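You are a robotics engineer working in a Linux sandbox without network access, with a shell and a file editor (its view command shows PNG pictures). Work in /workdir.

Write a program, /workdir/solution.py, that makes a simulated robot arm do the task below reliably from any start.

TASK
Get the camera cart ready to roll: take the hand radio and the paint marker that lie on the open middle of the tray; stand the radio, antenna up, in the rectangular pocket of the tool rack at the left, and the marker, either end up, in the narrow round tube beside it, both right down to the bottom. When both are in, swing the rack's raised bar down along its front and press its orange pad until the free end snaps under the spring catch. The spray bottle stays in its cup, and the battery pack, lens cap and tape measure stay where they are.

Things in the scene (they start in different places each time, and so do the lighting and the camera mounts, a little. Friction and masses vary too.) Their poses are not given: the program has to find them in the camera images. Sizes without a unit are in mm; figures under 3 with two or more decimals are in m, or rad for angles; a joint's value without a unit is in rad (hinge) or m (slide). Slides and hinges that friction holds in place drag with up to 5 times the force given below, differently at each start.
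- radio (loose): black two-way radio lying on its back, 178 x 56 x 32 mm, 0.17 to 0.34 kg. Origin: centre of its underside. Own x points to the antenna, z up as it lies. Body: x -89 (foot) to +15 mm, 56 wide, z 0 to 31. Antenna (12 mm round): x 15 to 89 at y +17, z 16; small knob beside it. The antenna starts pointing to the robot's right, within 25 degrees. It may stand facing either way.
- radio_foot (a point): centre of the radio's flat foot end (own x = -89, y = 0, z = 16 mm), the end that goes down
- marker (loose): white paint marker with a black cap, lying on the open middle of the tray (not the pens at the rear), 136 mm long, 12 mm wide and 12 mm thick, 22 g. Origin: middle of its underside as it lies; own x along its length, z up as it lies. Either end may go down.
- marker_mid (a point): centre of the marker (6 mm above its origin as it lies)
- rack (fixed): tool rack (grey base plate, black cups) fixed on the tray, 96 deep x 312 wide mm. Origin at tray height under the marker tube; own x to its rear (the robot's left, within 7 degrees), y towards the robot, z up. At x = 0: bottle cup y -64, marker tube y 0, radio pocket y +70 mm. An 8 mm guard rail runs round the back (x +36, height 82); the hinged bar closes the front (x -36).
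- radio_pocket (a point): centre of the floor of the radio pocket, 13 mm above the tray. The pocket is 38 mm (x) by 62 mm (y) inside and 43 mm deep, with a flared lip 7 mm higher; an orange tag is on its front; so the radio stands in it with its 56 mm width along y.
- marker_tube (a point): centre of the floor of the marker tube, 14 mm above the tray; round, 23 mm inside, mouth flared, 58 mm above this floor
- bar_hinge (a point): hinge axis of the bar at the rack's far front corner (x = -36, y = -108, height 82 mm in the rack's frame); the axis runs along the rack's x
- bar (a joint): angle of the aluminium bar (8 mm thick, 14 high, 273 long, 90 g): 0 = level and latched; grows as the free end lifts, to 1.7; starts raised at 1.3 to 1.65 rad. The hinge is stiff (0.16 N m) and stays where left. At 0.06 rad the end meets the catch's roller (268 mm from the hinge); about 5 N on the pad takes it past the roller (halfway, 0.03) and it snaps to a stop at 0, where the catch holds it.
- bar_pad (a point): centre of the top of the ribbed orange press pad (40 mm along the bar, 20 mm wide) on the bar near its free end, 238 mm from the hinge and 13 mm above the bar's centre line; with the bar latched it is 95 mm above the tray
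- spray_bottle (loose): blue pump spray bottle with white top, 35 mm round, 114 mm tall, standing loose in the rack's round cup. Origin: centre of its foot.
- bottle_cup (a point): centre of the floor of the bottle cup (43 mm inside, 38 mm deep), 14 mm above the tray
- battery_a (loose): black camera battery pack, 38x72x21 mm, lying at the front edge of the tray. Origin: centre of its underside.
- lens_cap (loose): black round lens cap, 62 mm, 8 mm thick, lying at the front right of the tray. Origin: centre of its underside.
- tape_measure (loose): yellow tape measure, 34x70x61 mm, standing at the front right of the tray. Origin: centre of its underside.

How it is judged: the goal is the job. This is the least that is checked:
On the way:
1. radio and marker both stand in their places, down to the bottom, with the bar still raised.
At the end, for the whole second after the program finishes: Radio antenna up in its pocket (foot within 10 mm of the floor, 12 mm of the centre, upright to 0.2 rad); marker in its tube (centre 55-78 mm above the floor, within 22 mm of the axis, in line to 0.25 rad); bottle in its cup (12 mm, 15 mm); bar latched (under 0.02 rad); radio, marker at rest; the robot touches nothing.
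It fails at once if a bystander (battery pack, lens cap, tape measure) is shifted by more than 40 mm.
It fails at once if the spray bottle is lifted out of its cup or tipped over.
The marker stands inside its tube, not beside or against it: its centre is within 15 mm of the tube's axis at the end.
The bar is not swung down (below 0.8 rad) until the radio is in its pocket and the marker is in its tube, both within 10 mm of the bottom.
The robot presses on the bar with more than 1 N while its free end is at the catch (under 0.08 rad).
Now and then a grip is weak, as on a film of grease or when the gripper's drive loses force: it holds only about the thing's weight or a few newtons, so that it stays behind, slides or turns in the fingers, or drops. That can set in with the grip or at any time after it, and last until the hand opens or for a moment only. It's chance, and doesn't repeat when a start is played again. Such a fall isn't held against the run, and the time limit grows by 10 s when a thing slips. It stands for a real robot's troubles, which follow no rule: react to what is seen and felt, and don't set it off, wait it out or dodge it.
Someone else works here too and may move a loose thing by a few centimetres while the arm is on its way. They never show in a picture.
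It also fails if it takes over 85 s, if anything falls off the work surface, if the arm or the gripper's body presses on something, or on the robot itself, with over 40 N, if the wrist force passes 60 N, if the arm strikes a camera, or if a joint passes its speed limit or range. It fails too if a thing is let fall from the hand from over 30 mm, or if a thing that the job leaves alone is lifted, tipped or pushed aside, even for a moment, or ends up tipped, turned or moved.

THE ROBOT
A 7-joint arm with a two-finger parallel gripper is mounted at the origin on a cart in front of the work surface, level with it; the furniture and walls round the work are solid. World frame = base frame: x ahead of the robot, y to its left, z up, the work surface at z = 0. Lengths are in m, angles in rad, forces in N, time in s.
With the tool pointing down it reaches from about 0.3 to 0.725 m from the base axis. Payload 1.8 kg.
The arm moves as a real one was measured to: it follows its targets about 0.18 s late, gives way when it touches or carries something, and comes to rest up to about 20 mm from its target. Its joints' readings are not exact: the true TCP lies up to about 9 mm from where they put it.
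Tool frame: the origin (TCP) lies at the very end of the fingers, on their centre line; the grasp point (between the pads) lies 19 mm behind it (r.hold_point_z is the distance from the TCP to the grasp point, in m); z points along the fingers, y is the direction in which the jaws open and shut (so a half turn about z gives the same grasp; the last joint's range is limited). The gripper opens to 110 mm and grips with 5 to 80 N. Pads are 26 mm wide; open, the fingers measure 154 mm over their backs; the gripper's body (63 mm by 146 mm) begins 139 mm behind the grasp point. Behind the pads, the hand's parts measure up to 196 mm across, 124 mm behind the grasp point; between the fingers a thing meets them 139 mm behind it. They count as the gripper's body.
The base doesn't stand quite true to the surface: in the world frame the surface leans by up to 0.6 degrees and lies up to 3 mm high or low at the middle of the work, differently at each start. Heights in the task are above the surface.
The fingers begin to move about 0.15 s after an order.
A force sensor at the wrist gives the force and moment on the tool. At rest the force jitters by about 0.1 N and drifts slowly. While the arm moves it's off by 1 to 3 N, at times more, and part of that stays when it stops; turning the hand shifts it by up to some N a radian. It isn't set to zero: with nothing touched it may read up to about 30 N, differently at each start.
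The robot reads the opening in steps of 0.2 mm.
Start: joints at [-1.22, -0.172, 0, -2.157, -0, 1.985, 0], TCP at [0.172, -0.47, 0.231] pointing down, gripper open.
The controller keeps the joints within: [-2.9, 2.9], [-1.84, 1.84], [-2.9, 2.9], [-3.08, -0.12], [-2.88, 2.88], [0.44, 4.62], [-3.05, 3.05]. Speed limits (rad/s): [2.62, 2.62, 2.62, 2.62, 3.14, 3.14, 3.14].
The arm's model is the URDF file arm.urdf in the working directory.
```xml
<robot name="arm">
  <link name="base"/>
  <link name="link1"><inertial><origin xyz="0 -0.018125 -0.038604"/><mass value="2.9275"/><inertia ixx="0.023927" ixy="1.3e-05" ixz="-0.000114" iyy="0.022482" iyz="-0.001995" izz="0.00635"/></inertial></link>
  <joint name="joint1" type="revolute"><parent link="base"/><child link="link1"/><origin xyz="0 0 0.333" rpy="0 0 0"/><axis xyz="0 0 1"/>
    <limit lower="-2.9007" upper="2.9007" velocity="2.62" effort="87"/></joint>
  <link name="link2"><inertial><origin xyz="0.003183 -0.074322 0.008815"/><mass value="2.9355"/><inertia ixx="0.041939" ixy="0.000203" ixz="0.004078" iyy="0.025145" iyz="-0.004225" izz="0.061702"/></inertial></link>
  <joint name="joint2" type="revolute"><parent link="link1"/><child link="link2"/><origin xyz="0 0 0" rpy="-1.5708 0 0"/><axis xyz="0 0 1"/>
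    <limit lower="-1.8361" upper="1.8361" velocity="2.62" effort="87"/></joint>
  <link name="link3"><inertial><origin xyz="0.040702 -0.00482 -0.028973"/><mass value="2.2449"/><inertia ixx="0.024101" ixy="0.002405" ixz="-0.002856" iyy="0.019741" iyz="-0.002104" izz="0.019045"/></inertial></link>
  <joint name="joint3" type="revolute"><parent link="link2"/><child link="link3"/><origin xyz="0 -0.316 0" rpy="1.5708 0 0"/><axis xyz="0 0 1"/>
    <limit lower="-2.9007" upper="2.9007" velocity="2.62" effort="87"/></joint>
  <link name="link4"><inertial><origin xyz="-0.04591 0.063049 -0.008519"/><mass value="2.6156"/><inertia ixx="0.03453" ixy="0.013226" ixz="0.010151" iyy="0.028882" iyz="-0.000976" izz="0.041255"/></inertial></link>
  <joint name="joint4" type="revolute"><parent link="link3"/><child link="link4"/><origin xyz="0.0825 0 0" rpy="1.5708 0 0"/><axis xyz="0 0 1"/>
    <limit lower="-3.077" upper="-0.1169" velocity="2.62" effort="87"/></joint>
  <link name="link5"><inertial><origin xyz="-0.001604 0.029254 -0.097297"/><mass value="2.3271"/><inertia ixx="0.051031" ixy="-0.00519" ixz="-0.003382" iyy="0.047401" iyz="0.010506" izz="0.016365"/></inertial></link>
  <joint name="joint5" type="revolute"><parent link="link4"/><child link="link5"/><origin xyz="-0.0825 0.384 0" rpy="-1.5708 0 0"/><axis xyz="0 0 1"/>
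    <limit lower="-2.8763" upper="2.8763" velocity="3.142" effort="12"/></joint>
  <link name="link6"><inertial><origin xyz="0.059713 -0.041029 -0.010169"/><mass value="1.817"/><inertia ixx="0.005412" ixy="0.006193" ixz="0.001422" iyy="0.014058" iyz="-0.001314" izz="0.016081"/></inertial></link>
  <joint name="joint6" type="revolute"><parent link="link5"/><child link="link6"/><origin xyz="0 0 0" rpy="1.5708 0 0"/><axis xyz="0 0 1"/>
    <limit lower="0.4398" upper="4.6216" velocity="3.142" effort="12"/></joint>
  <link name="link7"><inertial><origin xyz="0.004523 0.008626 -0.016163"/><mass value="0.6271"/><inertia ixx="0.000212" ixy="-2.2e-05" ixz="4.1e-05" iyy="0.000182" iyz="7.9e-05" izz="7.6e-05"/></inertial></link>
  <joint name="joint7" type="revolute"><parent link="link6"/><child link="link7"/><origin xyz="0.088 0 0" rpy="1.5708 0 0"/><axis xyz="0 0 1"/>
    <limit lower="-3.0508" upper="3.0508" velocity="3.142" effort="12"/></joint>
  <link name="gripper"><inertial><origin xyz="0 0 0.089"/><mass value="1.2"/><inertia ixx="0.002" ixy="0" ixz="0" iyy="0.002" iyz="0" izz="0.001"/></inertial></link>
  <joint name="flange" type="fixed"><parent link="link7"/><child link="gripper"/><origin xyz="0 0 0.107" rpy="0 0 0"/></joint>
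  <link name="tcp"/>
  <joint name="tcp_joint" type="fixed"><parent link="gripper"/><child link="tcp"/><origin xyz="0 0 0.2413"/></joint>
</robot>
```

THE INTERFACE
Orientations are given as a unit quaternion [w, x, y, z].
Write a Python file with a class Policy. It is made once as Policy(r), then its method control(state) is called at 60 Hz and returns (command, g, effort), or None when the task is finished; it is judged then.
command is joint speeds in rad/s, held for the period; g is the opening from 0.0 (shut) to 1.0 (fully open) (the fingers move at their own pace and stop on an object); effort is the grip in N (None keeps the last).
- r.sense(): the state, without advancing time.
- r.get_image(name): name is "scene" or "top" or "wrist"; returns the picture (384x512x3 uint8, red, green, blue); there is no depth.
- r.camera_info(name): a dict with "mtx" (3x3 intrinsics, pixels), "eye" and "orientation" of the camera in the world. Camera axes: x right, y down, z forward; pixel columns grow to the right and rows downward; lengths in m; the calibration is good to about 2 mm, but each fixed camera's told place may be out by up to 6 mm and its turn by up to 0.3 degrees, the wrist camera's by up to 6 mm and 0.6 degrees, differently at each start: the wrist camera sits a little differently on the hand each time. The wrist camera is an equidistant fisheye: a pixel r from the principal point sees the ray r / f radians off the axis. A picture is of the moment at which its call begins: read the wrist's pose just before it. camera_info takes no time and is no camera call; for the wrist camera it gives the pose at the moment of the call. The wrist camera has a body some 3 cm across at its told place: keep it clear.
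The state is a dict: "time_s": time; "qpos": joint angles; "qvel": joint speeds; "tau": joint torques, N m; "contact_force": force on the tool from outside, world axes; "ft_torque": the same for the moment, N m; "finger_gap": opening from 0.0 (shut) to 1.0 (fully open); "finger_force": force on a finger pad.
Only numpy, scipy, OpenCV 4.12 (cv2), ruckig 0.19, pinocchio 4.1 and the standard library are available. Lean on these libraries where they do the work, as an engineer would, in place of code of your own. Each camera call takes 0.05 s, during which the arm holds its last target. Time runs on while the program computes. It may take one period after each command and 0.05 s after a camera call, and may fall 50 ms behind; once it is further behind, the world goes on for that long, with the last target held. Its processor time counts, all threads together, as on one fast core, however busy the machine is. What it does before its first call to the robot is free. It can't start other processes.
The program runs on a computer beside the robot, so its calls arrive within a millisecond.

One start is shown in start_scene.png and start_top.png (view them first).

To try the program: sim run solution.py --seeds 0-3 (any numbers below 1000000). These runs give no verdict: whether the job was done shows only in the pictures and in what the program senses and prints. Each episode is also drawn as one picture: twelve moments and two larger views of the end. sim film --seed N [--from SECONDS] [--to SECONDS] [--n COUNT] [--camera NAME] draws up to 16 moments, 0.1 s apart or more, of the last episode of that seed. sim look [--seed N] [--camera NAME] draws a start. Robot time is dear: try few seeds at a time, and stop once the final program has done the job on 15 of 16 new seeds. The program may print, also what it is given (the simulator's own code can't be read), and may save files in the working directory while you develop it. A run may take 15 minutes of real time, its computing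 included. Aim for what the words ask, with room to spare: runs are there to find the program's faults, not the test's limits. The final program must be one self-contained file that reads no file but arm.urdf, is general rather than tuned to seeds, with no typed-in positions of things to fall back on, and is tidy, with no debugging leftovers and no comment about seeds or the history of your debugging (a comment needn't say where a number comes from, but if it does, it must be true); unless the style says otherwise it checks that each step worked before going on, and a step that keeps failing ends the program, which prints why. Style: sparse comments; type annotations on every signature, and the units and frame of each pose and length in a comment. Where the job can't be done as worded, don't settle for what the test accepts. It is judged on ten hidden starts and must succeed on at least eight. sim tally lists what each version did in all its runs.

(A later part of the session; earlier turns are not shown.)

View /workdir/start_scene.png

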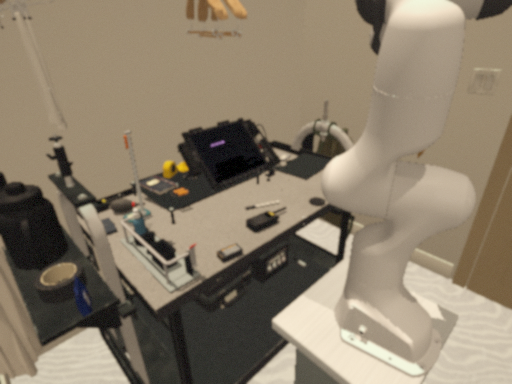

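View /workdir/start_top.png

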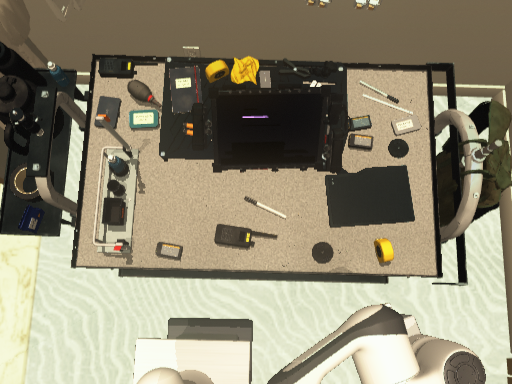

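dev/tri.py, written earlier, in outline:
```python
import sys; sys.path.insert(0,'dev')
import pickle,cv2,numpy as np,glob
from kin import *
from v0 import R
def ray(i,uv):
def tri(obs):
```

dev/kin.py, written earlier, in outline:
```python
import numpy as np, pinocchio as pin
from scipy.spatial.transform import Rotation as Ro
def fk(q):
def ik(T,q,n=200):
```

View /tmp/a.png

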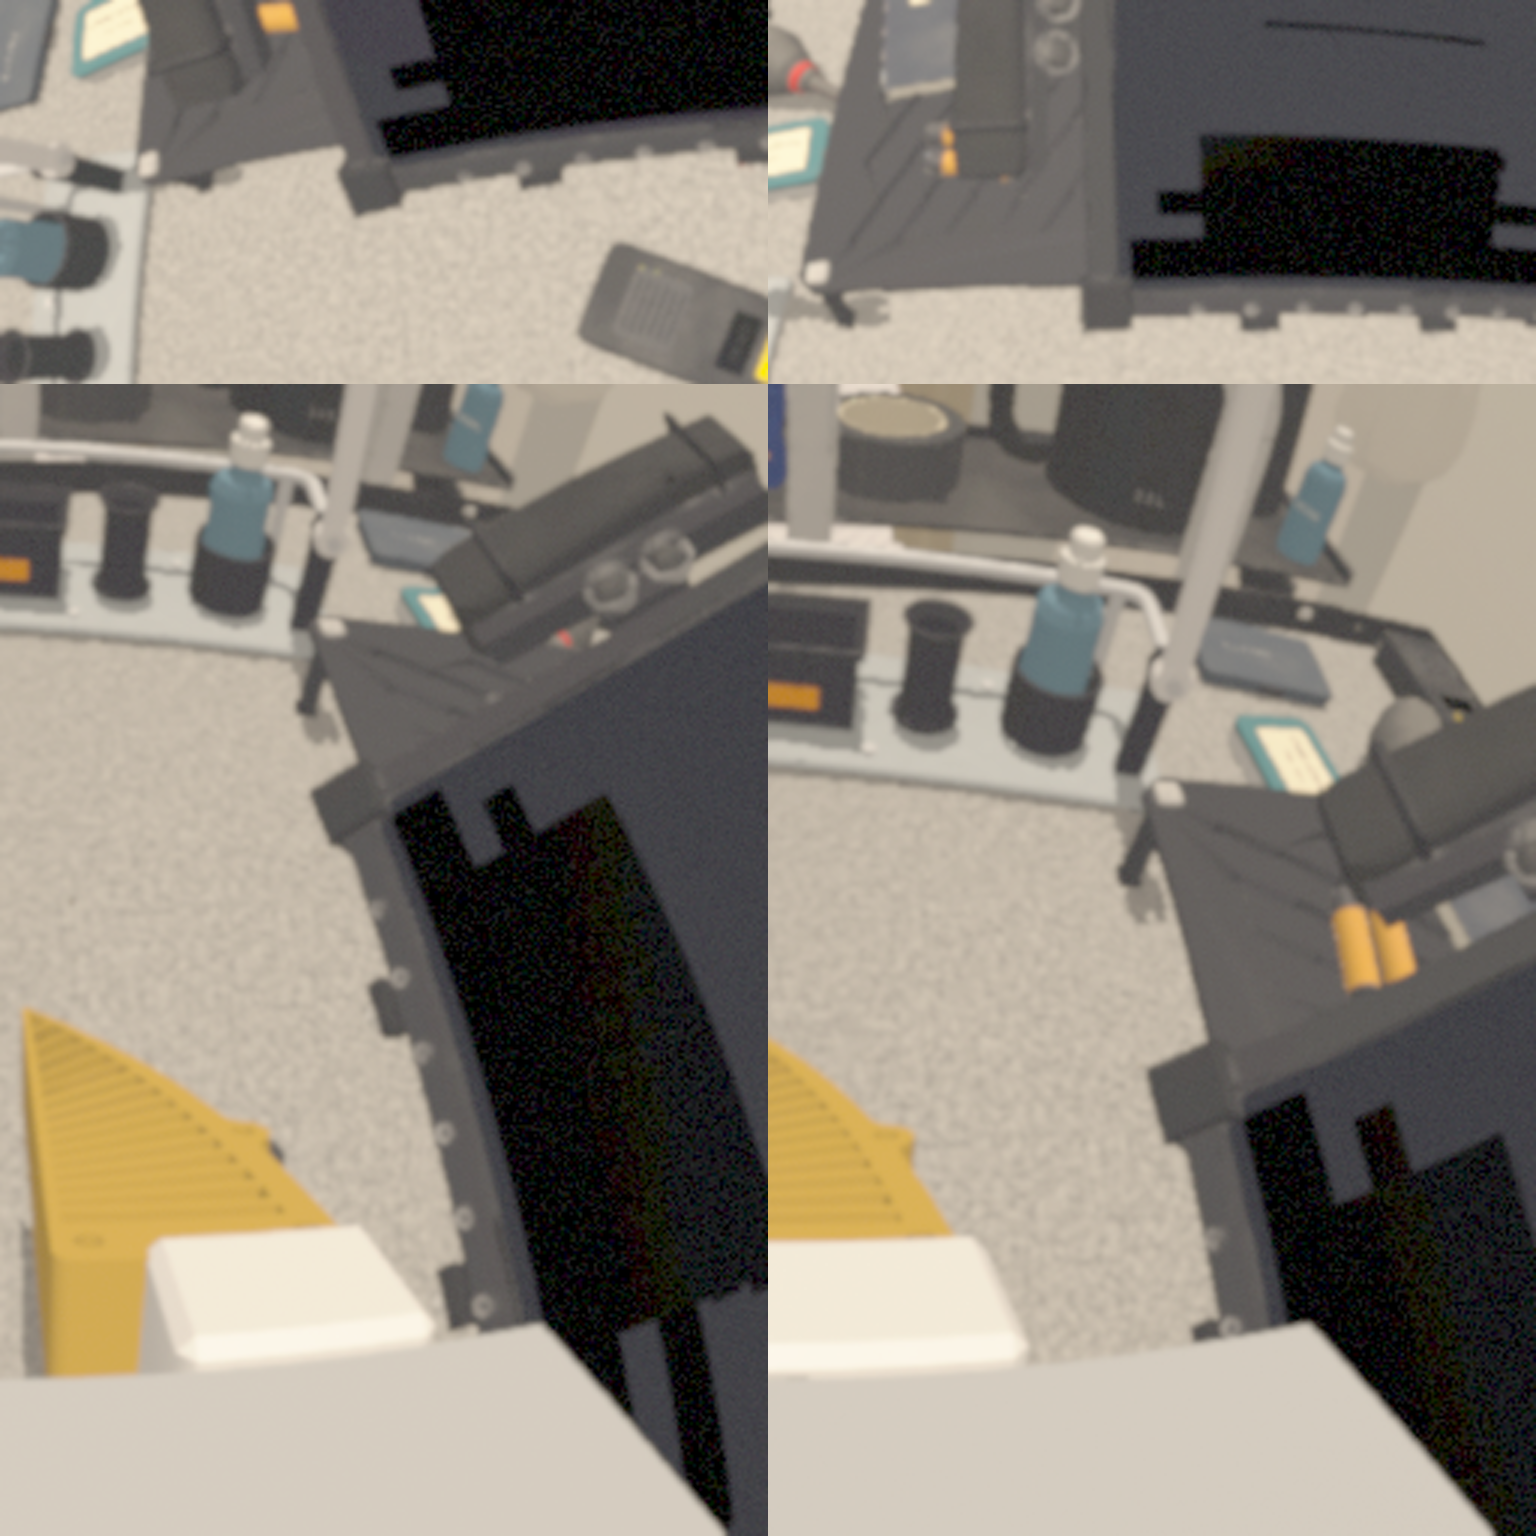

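```bash
cd /workdir; cat > dev/tri2.py <<'E'
from tri import *
f0=lambda x,y:(0,(x/3-.33,y/3-.33)); f1=lambda x,y:(1,((x-768)/3+128-.33,y/3-.33)); f2=lambda x,y:(2,(x/3+256-.33,(y-384)/3-.33)); f3=lambda x,y:(3,((x-768)/3+256-.33,(y-384)/3-.33))
print('bumper',tri([f0(357,214),f1(1085,331),f2(313,795),f3(1148,1072)]))
print('screen bl',tri([f0(390,156),f1(1133,277),f2(393,818),f3(1247,1115)]))
print('screen refl',tri([f1(1203,137),f2(607,795),f3(1503,1135)]))
print('screen refl2',tri([f0(392,70),f1(1160,192),f2(485,802),f3(1356,1118)]))
print('bolt',tri([f0(149,165),f1(818,272),f2(331,627),f3(1168,793)]))
print('knob',tri([f1(1057,52),f2(610,587)]))
a=lambda x,y:(6,(x/4-.375,y/4+40-.375)); b=lambda x,y:(3,(x/4+100-.375,(y-800)/4+20-.375))
for n,o in dict(red=[a(1333,498),b(333,974)],tag=[a(857,269),b(650,1136)],tube=[a(567,427),b(851,1034)],pfl=[a(1001,356),b(553,1066)],pfr=[a(696,336),b(751,1076)],prl=[a(980,487),b(571,994)],prr=[a(706,468),b(761,1008)],pbl=[a(988,235),b(567,1166)],pbr=[a(736,216),b(738,1178)]).items(): print(n,tri(o))
E
cd dev; ln -sf ../arm.urdf .; ln -sfn ../data data; python3 tri2.py
```

```text
bumper (array([ 0.6142, -0.0489,  0.0936]), [np.float64(2.3), np.float64(2.8), np.float64(2.1), np.float64(1.3)])
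screen bl (array([ 0.6346, -0.0713,  0.1095]), [np.float64(2.3), np.float64(3.2), np.float64(3.0), np.float64(1.2)])
screen refl (array([ 0.6833, -0.1011,  0.1578]), [np.float64(1.9), np.float64(2.3), np.float64(0.4)])
screen refl2 (array([ 0.6622, -0.0812,  0.1313]), [np.float64(2.9), np.float64(8.7), np.float64(6.5), np.float64(4.1)])
bolt (array([0.676 , 0.1091, 0.0509]), [np.float64(2.8), np.float64(5.1), np.float64(3.6), np.float64(1.9)])
knob (array([ 0.703 , -0.0367,  0.1905]), [np.float64(3.5), np.float64(3.5)])
red (array([0.3715, 0.2586, 0.0571]), [np.float64(0.9), np.float64(0.9)])
tag (array([0.5076, 0.2149, 0.0058]), [np.float64(4.5), np.float64(4.5)])
tube (array([0.582 , 0.215 , 0.0634]), [np.float64(5.8), np.float64(5.8)])
pfl (array([0.4669, 0.2315, 0.0272]), [np.float64(2.7), np.float64(2.7)])
pfr (array([0.5437, 0.194 , 0.0548]), [np.float64(4.4), np.float64(4.4)])
prl (array([0.4718, 0.29  , 0.0258]), [np.float64(4.6), np.float64(4.6)])
prr (array([0.5508, 0.2475, 0.0512]), [np.float64(5.8), np.float64(5.8)])
pbl (array([ 0.4709,  0.2288, -0.0256]), [np.float64(3.0), np.float64(3.0)])
pbr (array([ 0.5431,  0.2007, -0.0031]), [np.float64(4.5), np.float64(4.5)])
```

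```bash
cd /workdir; cat > dev/vis.py <<'E'
from __future__ import annotations

from collections import deque
from collections.abc import Callable, Generator, Sequence
from dataclasses import dataclass
from itertools import product
from typing import Any, NamedTuple

import cv2
import numpy as np
import pinocchio as pin
from scipy.optimize import least_squares
from scipy.spatial.transform import Rotation

Array = np.ndarray
Pose = pin.SE3
MM = 1e-3


def turn(axis: str, angle: float) -> Array:
    return Rotation.from_euler(axis, angle).as_matrix()


def pose(position: Sequence[float] = (0, 0, 0), rotation: Array = np.eye(3)) -> Pose:
    return Pose(np.array(rotation, float), np.array(position, float))


def apply(frame: Pose, points: Array) -> Array:
    return points @ frame.rotation.T + frame.translation


def nudge(step: Array) -> Pose:
    """Pose from a shift (m) and a rotation vector (rad)."""
    return Pose(pin.exp3(step[3:]), step[:3])


class Part(NamedTuple):
    """Convex piece of a thing; its look is dark, light, warm (orange, red, yellow) or plain."""
    look: str
    points: Array  # m, in the thing's frame


def box(x: Sequence[float], y: Sequence[float], z: Sequence[float]) -> Array:
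    """Corners (m) of the box spanning the given ranges (mm)."""
    return np.array(list(product(x, y, z))) * MM


def rod(axis: int, centre: Sequence[float], *rings: Sequence[float]) -> Array:
    """Points (m) on rings, each (place along the axis, radius); all inputs in mm."""
    a = np.linspace(0, 2 * np.pi, 16, endpoint=False)
    return np.vstack([np.insert(np.c_[np.cos(a), np.sin(a)] * radius + centre, axis, place, axis=1)
                      for place, radius in rings]) * MM


class View:
    """A picture with its camera's pose (m, world frame)."""

    def __init__(self, image: Array, mtx: Array, camera: Pose, fisheye: bool) -> None:
        self.mtx, self.camera, self.fisheye = mtx, camera, fisheye
        red, _, blue = cv2.split(cv2.GaussianBlur(image.astype(np.float32), (0, 0), 0.6))
        self.shade = blue
        self.warmth = (red - blue) / (red + blue + 30)
        self.hidden = np.zeros(blue.shape, np.float32)

    def pixels(self, points: Array) -> Array:
        """Pixels of points (m, world frame)."""
        local = (points - self.camera.translation) @ self.camera.rotation
        if self.fisheye:
            off_axis = np.hypot(local[..., :1], local[..., 1:2]) + 1e-12
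            flat = local[..., :2] * np.arctan2(off_axis, local[..., 2:]) / off_axis
        else:
            flat = local[..., :2] / local[..., 2:]
        return flat * self.mtx[0, 0] + self.mtx[:2, 2]

    def outline(self, points: Array) -> Array:
        """Indices of the points (m, world frame) that make up their convex outline."""
        local = (points - self.camera.translation) @ self.camera.rotation
        flat = local[:, :2] / np.maximum(local[:, 2:], 0.02)
        return cv2.convexHull((flat * 1000).astype(np.float32), returnPoints=False)[:, 0]

    def polygon(self, points: Array) -> Array:
        corners = points[self.outline(points)]
        share = np.arange(4)[:, None] / 4
        rim = corners[:, None] + (np.roll(corners, -1, 0) - corners)[:, None] * share
        return self.pixels(rim.reshape(-1, 3))

    def cover(self, points: Array, margin: int) -> Array:
        """Mask of a convex shape (m, world frame), grown by a margin (pixels)."""
        mask = np.zeros(self.shade.shape, np.uint8)
        rim = [np.round(self.polygon(points)).astype(np.int32)]
        cv2.fillPoly(mask, rim, 1)
        if margin:
            cv2.polylines(mask, rim, True, 1, 2 * margin)
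        return mask

    def hide(self, parts: Sequence[Part], place: Pose) -> None:
        for part in parts:
            self.hidden = np.maximum(self.hidden, self.cover(apply(place, part.points), 4))

    @staticmethod
    def read(plane: Array, pixels: Array, outside: float = 0.0) -> Array:
        return cv2.remap(plane, pixels.astype(np.float32), None, cv2.INTER_LINEAR,
                         borderMode=cv2.BORDER_CONSTANT, borderValue=outside)


def find_edges(view: View, parts: Sequence[Part], place: Pose, reach: float) -> tuple:
    world = [apply(place, part.points) for part in parts]
    covers = [view.cover(points, 1).astype(np.float32) for points in world]
    depth = [np.linalg.norm(points.mean(0) - view.camera.translation) for points in world]
    steps = np.arange(-reach - 2.5, reach + 3, 0.5)
    out = []; expected = 0
    for k, part in enumerate(parts):
        if part.look == 'plain':
            continue
        ring = view.outline(world[k])
        ring = np.append(ring, ring[0])
        along = np.r_[0, np.cumsum(np.linalg.norm(np.diff(view.pixels(world[k][ring]), axis=0), axis=1))]
        at = np.interp(np.arange(1.0, along[-1], 2.5), along, np.arange(len(ring)))
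        if not len(at): continue
        first, share = at.astype(int), at[:, None] % 1
        start, end = part.points[ring[first]], part.points[ring[first + 1]]
        points = start + (end - start) * share
        pixel = view.pixels(apply(place, points))
        tangent = view.pixels(apply(place, points + 0.01 * (end - start))) - pixel
        normal = tangent[:, ::-1] * [1, -1] / np.linalg.norm(tangent, axis=1, keepdims=True)
        blocked = view.hidden.copy()
        for j, other in enumerate(parts):
            if j != k and part.look != 'warm' and other.look != 'warm' and (other.look == part.look or other.look=='plain' or depth[j] < depth[k]):
                blocked += covers[j]
        seen = view.read(blocked, (pixel + 1.5*normal)[None], 1.0)[0] < 0.1
        line = pixel[:, None] + normal[:, None] * steps[:, None]
        profile = view.read(view.warmth if part.look == 'warm' else view.shade, line)
        slope = (profile[:, 2:] - profile[:, :-2])[:, 2:-2] * (1 if part.look == 'dark' else -1)
        inner, outer = profile[:, :-6], profile[:, 6:]
        if part.look == 'dark':
            merit = slope / np.maximum(inner, 20) ** 2
            clear = outer > 1.3 * inner + 4
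        elif part.look == 'light':
            merit = slope * inner
            clear = inner > 1.12 * outer + 2
        else:
            merit = slope
            clear = (inner > outer + 0.12) & (inner > 0.35)
        before, middle, after = slope[:, :-2], slope[:, 1:-1], slope[:, 2:]
        offsets = steps[4:-4]
        peak = (middle > before) & (middle >= after) & clear[:, 1:-1]
        merit = peak * merit[:, 1:-1] * np.exp(-0.7 * (offsets / reach) ** 2)
        best = np.arange(len(merit)), merit.argmax(1)
        bend = np.minimum((before + after - 2 * middle)[best], -1e-6)
        offset = offsets[best[1]] + 0.25 * (before - after)[best] / bend
        good = seen & (merit[best] > 0)
        expected += seen.sum()
        out.append(np.c_[points, pixel + normal * offset[:, None], normal, np.full(len(at),k), ring[first], ring[first+1], share][good])
    return np.vstack(out), expected


def fit(view, parts, place, slack, reaches=(6,3,2)):
    slack=np.array(slack,float); free=slack>0
    def moved(x):
        s=np.zeros(6); s[free]=x*slack[free]; return place*nudge(s)
    x=np.zeros(free.sum())
    for reach in reaches:
        E,n=find_edges(view,parts,moved(x),reach)
        def res(x): return np.r_[((view.pixels(apply(moved(x),E[:,:3]))-E[:,3:5])*E[:,5:7]).sum(1),2*x]
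        x=least_squares(res,x,loss='cauchy',f_scale=reach/3,max_nfev=8).x
    r=res(x)[:len(E)]
    return moved(x),(abs(r)<1.2).sum()/max(n,1),E

def draw(view,img,parts,place,E=None,f=4,pad=15):
    o=cv2.resize((255*(img[...,::-1]/255.)**.6).astype('u1'),None,fx=f,fy=f,interpolation=cv2.INTER_CUBIC)
    A=[]
    for p in parts:
        P=(view.polygon(apply(place,p.points))+.5)*f-.5; A.append(P); cv2.polylines(o,[P.round().astype('i4')],1,(0,255,0),1)
    if E is not None:
        for e in E: cv2.circle(o,tuple(((e[3:5]+.5)*f-.5).round().astype(int)),1,(0,0,255),-1)
    A=np.vstack(A); a=np.maximum(A.min(0)-pad*f,0).astype(int); b=(A.max(0)+pad*f).astype(int)
    return o[a[1]:b[1],a[0]:b[0]]
def sheet(L,fn,W=1800):
    rows=[];cur=[];w=0
    for i in L:
        i=i[:,:W]
        if i.size==0: continue
        if w+i.shape[1]>W: rows.append(cur);cur=[];w=0
        cur.append(i);w+=i.shape[1]
    rows.append(cur); out=[]
    for r in rows:
        o=np.zeros((max(i.shape[0] for i in r)+2,W,3),'u1');w=0
        for i in r: o[:i.shape[0],w:w+i.shape[1]]=i; w+=i.shape[1]
        out.append(o)
    cv2.imwrite(fn,np.vstack(out))
E
cat > dev/fing.py <<'E'
from vis import *
from kin import fk
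import pickle,glob
np.set_printoptions(precision=2,suppress=True,linewidth=160)
def campose(info): return pose(info['eye'],Rotation.from_quat(info['orientation'],scalar_first=True).as_matrix())
def fingers(gap,d=(13,.6,.33,60,0,0)):
    w,t,s,L,z0,y0=d
    return [Part('warm',np.vstack([box((-w,w),(k*(gap/2+y0),k*(gap/2+y0+t)),(z0,)),box((-w,w),(k*(gap/2+y0),k*(gap/2+y0+t+s*L)),(-L,))])) for k in (-1,1)]
def calib(img,info,st,d=(13,.6,.33,60,0,0)):
    T=fk(st['qpos']); cam=T.inverse()*campose(info); v=View(img,info['mtx'],cam,True)
    v.hidden[255:]=1
    P=[Part('warm',apply(cam.inverse(),p.points)) for p in fingers(st['finger_gap']*110,d)]
    X,q,E=fit(v,P,cam,[.004]*3+[.006]*3,(12,6,3,2))
    return v,P,X,q,E,cam
if __name__=='__main__':
  D=[pickle.load(open(f,'rb')) for f in sorted(glob.glob('data/s_*'))]
  I=[(d['wrist'],d['wrist_info'],d['state']) for d in D]+[(i['img'],i['info'],i['st']) for i in pickle.load(open('data/p1.pkl','rb'))[1] if i['name']=='wrist']
  L=[]
  for a in I:
    v,P,X,q,E,cam=calib(*a); true=cam*X.inverse()*cam; print(round(q,2),(true.translation-cam.translation)*1e3,np.degrees(pin.log3(cam.rotation.T@true.rotation)),round(a[2]['finger_gap'],2)); L.append(draw(v,a[0],P,X,E,3,8))
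  sheet(L[:12],'/tmp/a.png')
E
cd dev; python3 fing.py
```

View /tmp/a.png

```text
0.65 [-10.32  -1.4    3.4 ] [ 2.55  0.03 -0.01] 1.0
0.68 [-11.22  -2.87   0.61] [ 3.78  0.03 -0.2 ] 1.0
0.42 [-3.46  3.26  0.81] [ 1.3   0.02 -0.01] 1.0
0.73 [-5.87 -2.92 -0.51] [ 2.48  0.02 -0.53] 1.0
0.35 [-3.15 -1.56 -0.38] [ 0.04 -0.02 -0.03] 1.0
0.66 [-13.08  -3.33   0.07] [ 2.08  0.03 -0.58] 1.0
0.67 [-10.46  -2.83   0.65] [ 3.55  0.03 -0.14] 1.0
0.73 [-11.97  -1.27   1.15] [ 3.76 -0.    1.22] 1.0
0.79 [-12.43  -2.01   3.82] [3.84 0.01 0.84] 0.7
0.79 [-13.68  -1.94   4.28] [ 3.98 -0.    1.21] 0.5
0.64 [-14.24  -4.3   23.47] [ 3.19  0.02 -0.02] 0.11
0.29 [-21.81  -2.13  -2.16] [ 6.46 -0.03 -0.  ] 0.0
0.63 [-6.36 -2.59  0.73] [2.26 0.01 0.09] 1.0
0.78 [-11.15  -3.     0.21] [ 3.78  0.01 -0.21] 1.0
0.66 [-10.78  -1.15   0.1 ] [ 3.7  -0.01  0.53] 1.0
0.6 [-0.76 -2.28  1.34] [ 0.78  0.   -0.03] 1.0
0.71 [-9.53 -1.48  2.58] [ 3.16 -0.    0.87] 1.0
0.67 [-10.22  -1.88   3.05] [3.29 0.01 0.55] 1.0
0.74 [-11.03  -1.23   0.93] [3.57 0.01 0.99] 1.0
```

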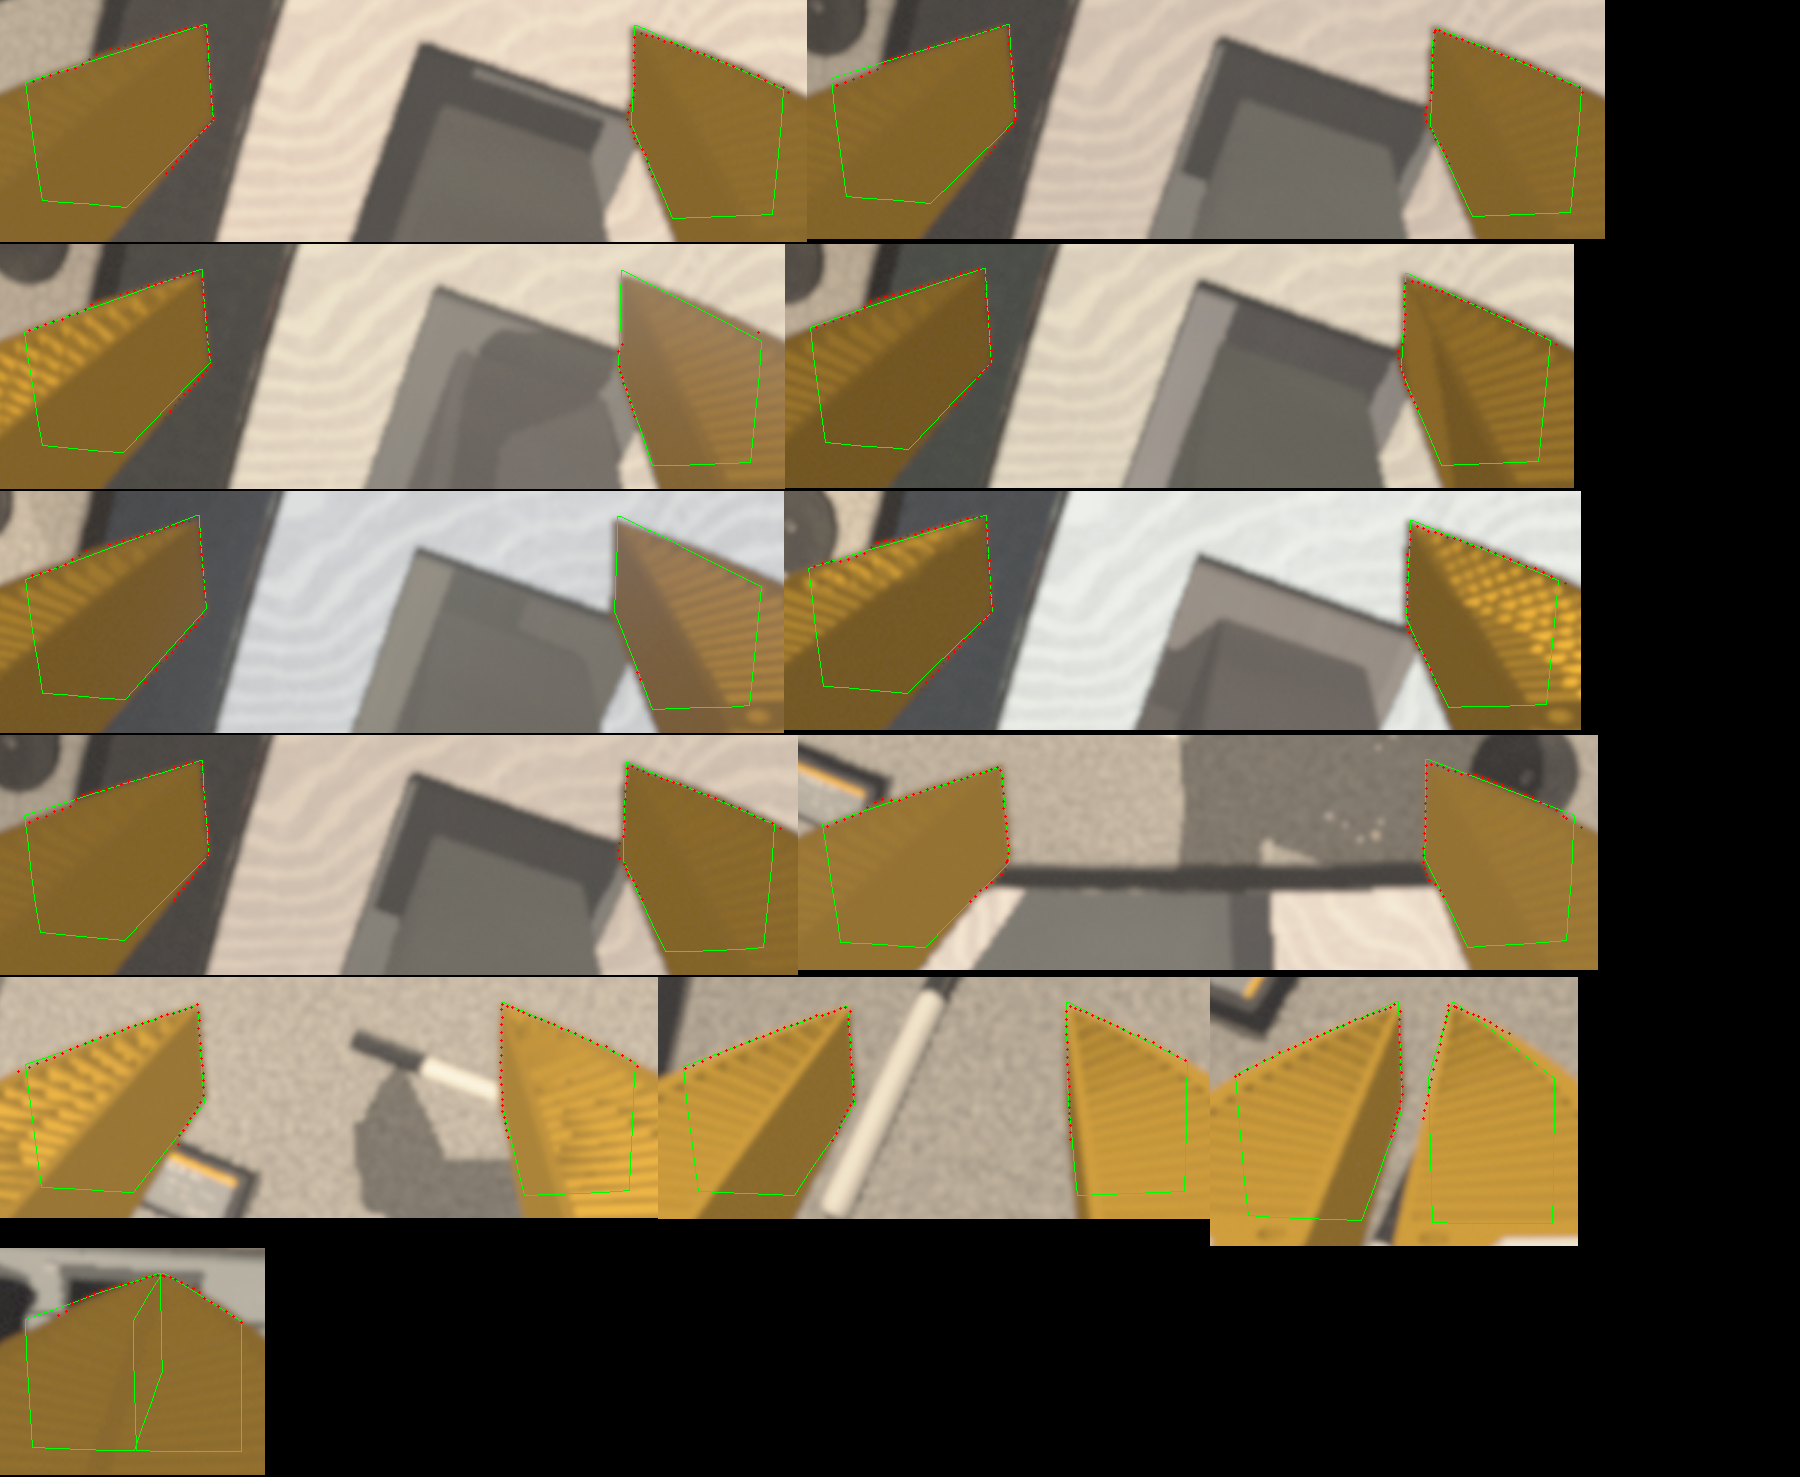

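```bash
cd /workdir/dev; sed -i 's|self.warmth = .*|self.warmth = red - 1.4 * blue|; s|clear = (inner > outer + 0.12) & (inner > 0.35)|clear = (inner > outer + 15) \& (inner > 15)|' vis.py
cat > ba.py <<'E'
from vis import *
from fing import campose
from kin import fk
import pickle,glob
np.set_printoptions(precision=2,suppress=True,linewidth=160)
def fingers(gap,d):
    w,t,s,w2,y2=d['fw'],d['ft'],d['fs'],d['fw2'],d['fy2']; L=70
    return [Part('warm',np.vstack([box((-w,w),(k*(gap/2+d['fy']),k*(gap/2+t+d['fy'])),(0,)),box((-w2,w2),(k*(gap/2+y2),k*(gap/2+s)),(-L,))])) for k in (-1,1)]
def rack(d):
    px,py,lx,ly=d['px'],d['py'],d['lx'],d['ly']
    return [Part('dark',box((-px,px),(70-py,70+py),(d['z0'],56))),
      Part('dark',np.vstack([box((-px,px),(70-py,70+py),(56,)),box((-lx,lx),(70-ly,70+ly),(d['lz'],))])),
      Part('dark',rod(2,(0,0),(d['z0'],d['fr']),(d['fz'],d['fr']))),
      Part('dark',rod(2,(0,0),(14,d['tr']),(66,d['tr']))),
      Part('dark',rod(2,(0,0),(d['mz0'],d['tr']),(d['mz'],d['mr']))),
      Part('dark',rod(2,(0,-64),(d['z0'],d['cr']),(d['cz'],d['cr']))),
      Part('plain',rod(2,(0,-64),(52,20),(128,18))),
      Part('warm',box((d['gx'],),(70-d['gy'],70+d['gy']),(d['gz0'],d['gz1']))),
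      Part('warm',np.vstack([box((d['rx']-d['rw'],d['rx']+d['rw']),(d['ry0'],),(d['rz0'],)),box((d['rx']-d['rw'],d['rx']+d['rw']),(d['ry1'],),(d['rz1'],))])),
      ]
def radio(d):
    w=d['bw'];c=d['bc'];r=d['br']
    return [Part('dark',np.vstack([box((-89,15),(-w+c,w-c),(r,31-r)),box((-89+c,15-c),(-w,w),(r,31-r)),box((-89+c,15-c),(-w+c,w-c),(0,31))])),Part('dark',rod(0,(17,16),(15,d['a0']),(89,d['a1']))),Part('dark',rod(0,(d['ky'],16),(15,d['kr']),(d['kx'],d['kr']))),Part('warm',box((d['yx0'],d['yx1']),(-d['yy'],d['yy']),(32,)))]
def marker(d):
    return [Part('dark',rod(0,(0,6),(-68,d['c0']),(d['cx'],d['c1']))),Part('light',rod(0,(0,6),(d['cx'],d['c2']),(68,d['c2'])))]
D0=dict(fw=13,ft=.8,fs=23,fw2=13,fy2=0,fy=0,px=22,py=34,lx=26,ly=38,z0=8,lz=63,fr=18,fz=15,tr=14,mz0=64,mz=72,mr=18,cr=25,cz=52,gx=-22.5,gy=17,gz0=22,gz1=36,rx=-36,rw=8,ry0=170,ry1=184,rz0=105,rz1=112,bw=28,bc=4,br=4,a0=6,a1=4.5,ky=-15,kr=6,kx=28,yx0=0,yx1=10,yy=16,c0=5.5,c1=6,c2=6,cx=-28)
keys=list(D0); SD=np.array([{'fw':.3,'fy':.3,'fw2':2,'lz':.5,'mz':.5,'bw':.5}.get(k,5.) for k in keys])
views=[]; 
D=[pickle.load(open(f,'rb')) for f in sorted(glob.glob('data/s_*'))]
for k,d in enumerate(D):
    if k!=1: views.append((k+1 if k else 7,d['wrist'],d['wrist_info'],d['state'],''))
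W=[i for i in pickle.load(open('data/p1.pkl','rb'))[1] if i['name']=='wrist']
use=['','om','o','km','k','','k','k','k','k','k','ko','ko']
views+=[(0,i['img'],i['info'],i['st'],u) for i,u in zip(W,use)]
def mk(v,mount,arm):
    T=fk(v[3]['qpos']); cam=T.inverse()*campose(v[2]); T=T*nudge(arm*[.001,.001,.001,.002,.002,.002]); return T,T*cam*nudge(mount*[.003,.003,.003,.006,.006,.006])
P0=dict(k=pose((.582,.21,0),turn('z',np.pi/2-.1)),o=pose((.555,-.22,0),turn('z',-np.pi/2-.4)),m=pose((.445,-.095,0),turn('z',-np.pi/2-.4)))
M=dict(k=rack,o=radio,m=marker)
V=[View(v[1],v[2]['mtx'],None,True) for v in views]
def unpack(x):
    n=len(keys); d=dict(zip(keys,np.array(list(D0.values()))+x[:n]*SD)); mo=x[n:n+48].reshape(8,6); ar=x[n+48:n+48+6*len(views)].reshape(-1,6); ob=x[-18:].reshape(3,6)
    return d,mo,ar,{k:P0[k]*nudge(o*[.03,.03,.005,.005,.005,.1]) for k,o in zip('kom',ob)}
x=np.zeros(len(keys)+48+6*len(views)+18)
def items(x):
    d,mo,ar,ob=unpack(x); ms={k:M[k](d) for k in M}
    for i,v in enumerate(views):
        T,V[i].camera=mk(v,mo[v[0]],ar[i]); g=v[3]['finger_gap']*110
        if g>50: yield i,'f',fingers(g,d),T,T,g
        for u in v[4]: yield i,u,ms[u],ob[u],T,g
for reach in (14,10,6,4,3,2,2):
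    Es=[]
    for i,u,P,X,T,g in items(x):
        V[i].hidden[:]=0
        if u=='f': V[i].hidden[268:]=1; V[i].hidden[:,:int(V[i].pixels(apply(T,P[0].points))[:,0].min())+10]=1;V[i].hidden[:,int(V[i].pixels(apply(T,P[1].points))[:,0].max())-10:]=1
        else: V[i].hide(fingers(g,D0),T)
        Es.append(find_edges(V[i],P,X,reach)[0])
    def res(x):
        o=[]
        for (i,u,P,X,T,g),E in zip(items(x),Es):
            off=np.cumsum([0]+[len(p.points) for p in P]); A=np.vstack([p.points for p in P]); k=off[E[:,7].astype(int)]
            pts=A[k+E[:,8].astype(int)]*(1-E[:,10:])+A[k+E[:,9].astype(int)]*E[:,10:]
            r=((V[i].pixels(apply(X,pts))-E[:,3:5])*E[:,5:7]).sum(1); c=reach/3
            o.append(np.sign(r)*c*np.sqrt(np.log1p((r/c)**2))*.7)
        return np.r_[np.concatenate(o),x]
    s=least_squares(res,x,max_nfev=6); x=s.x; print(reach,np.std(s.fun),flush=True)
d,mo,ar,ob=unpack(x); print({k:round(float(v),1) for k,v in d.items()}); print(mo*[3,3,3,.34,.34,.34]); print(ar[5:]*[1,1,1,.11,.11,.11]); [print(k,X.translation*1e3,np.degrees(pin.rpy.matrixToRpy(X.rotation))) for k,X in ob.items()]
pickle.dump((d,mo,ob),open('ba.pkl','wb'))
sheet([draw(V[i],views[i][1],P,X,E,3,5) for (i,u,P,X,T,g),E in zip(items(x),Es) if u!='f' or i in(1,3,7)],'/tmp/a.png')
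E
OMP_NUM_THREADS=1 python3 ba.py
```

View /tmp/a.png

```text
14 0.8645358577078953
10 0.5980179005468214
6 0.42425845573134113
4 0.36892452151928756
3 0.35658106528908257
2 0.3310616484022524
2 0.3302549532499871
{'fw': 12.9, 'ft': 2.6, 'fs': 32.5, 'fw2': 13.3, 'fy2': 0.7, 'fy': 0.3, 'px': 21.6, 'py': 34.0, 'lx': 25.5, 'ly': 37.4, 'z0': 10.6, 'lz': 62.5, 'fr': 18.6, 'fz': 12.6, 'tr': 14.0, 'mz0': 64.3, 'mz': 72.5, 'mr': 17.8, 'cr': 23.9, 'cz': 53.1, 'gx': -22.2, 'gy': 15.6, 'gz0': 23.0, 'gz1': 38.1, 'rx': -36.7, 'rw': 9.0, 'ry0': 172.0, 'ry1': 184.1, 'rz0': 101.2, 'rz1': 114.2, 'bw': 27.4, 'bc': 5.4, 'br': 4.3, 'a0': 6.1, 'a1': 4.4, 'ky': -14.0, 'kr': 6.6, 'kx': 26.7, 'yx0': 1.4, 'yx1': 11.0, 'yy': 12.9, 'c0': 5.7, 'c1': 6.5, 'c2': 4.4, 'cx': -30.5}
[[-4.74 -2.97  1.99  0.22  0.75  0.25]
 [-0.   -0.   -0.    0.    0.    0.  ]
 [-0.    0.   -0.    0.    0.    0.  ]
 [ 2.43 -2.44  0.97  0.11  0.24  0.1 ]
 [-1.82 -4.15  0.1   0.08 -0.14 -0.42]
 [-0.83  1.65 -2.61 -0.06  0.03  0.25]
 [-2.41  3.62  1.28 -0.19 -0.06 -0.4 ]
 [-1.4  -0.72  4.38  0.06  0.1  -0.1 ]]
[[ 0.   -0.   -0.   -0.    0.    0.  ]
 [ 0.31 -2.11 -1.67  0.13  0.02 -0.07]
 [-1.85 -0.22 -0.17  0.01 -0.1   0.05]
 [ 1.91  3.56 -0.87 -0.09  0.23 -0.08]
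 [ 2.31  2.48 -0.81 -0.14  0.14  0.02]
 [ 0.   -0.   -0.   -0.   -0.   -0.  ]
 [-0.51 -2.68 -0.33  0.07 -0.01 -0.03]
 [ 0.21 -1.61  0.77  0.01 -0.01 -0.02]
 [ 0.49  0.43  0.9  -0.04 -0.01  0.  ]
 [ 1.75  2.36  1.74 -0.11  0.04  0.03]
 [-2.28  3.73  0.61 -0.14 -0.09  0.11]
 [-2.73 -0.9   0.7   0.04 -0.11  0.06]
 [-1.94 -1.23 -0.56  0.06 -0.09  0.03]]
k [581.7  205.21   1.64] [-0.59  0.11 83.14]
o [ 548.43 -223.83    2.91] [   0.06    0.04 -112.88]
m [ 449.28 -107.34    5.89] [   0.     -0.   -110.89]
```

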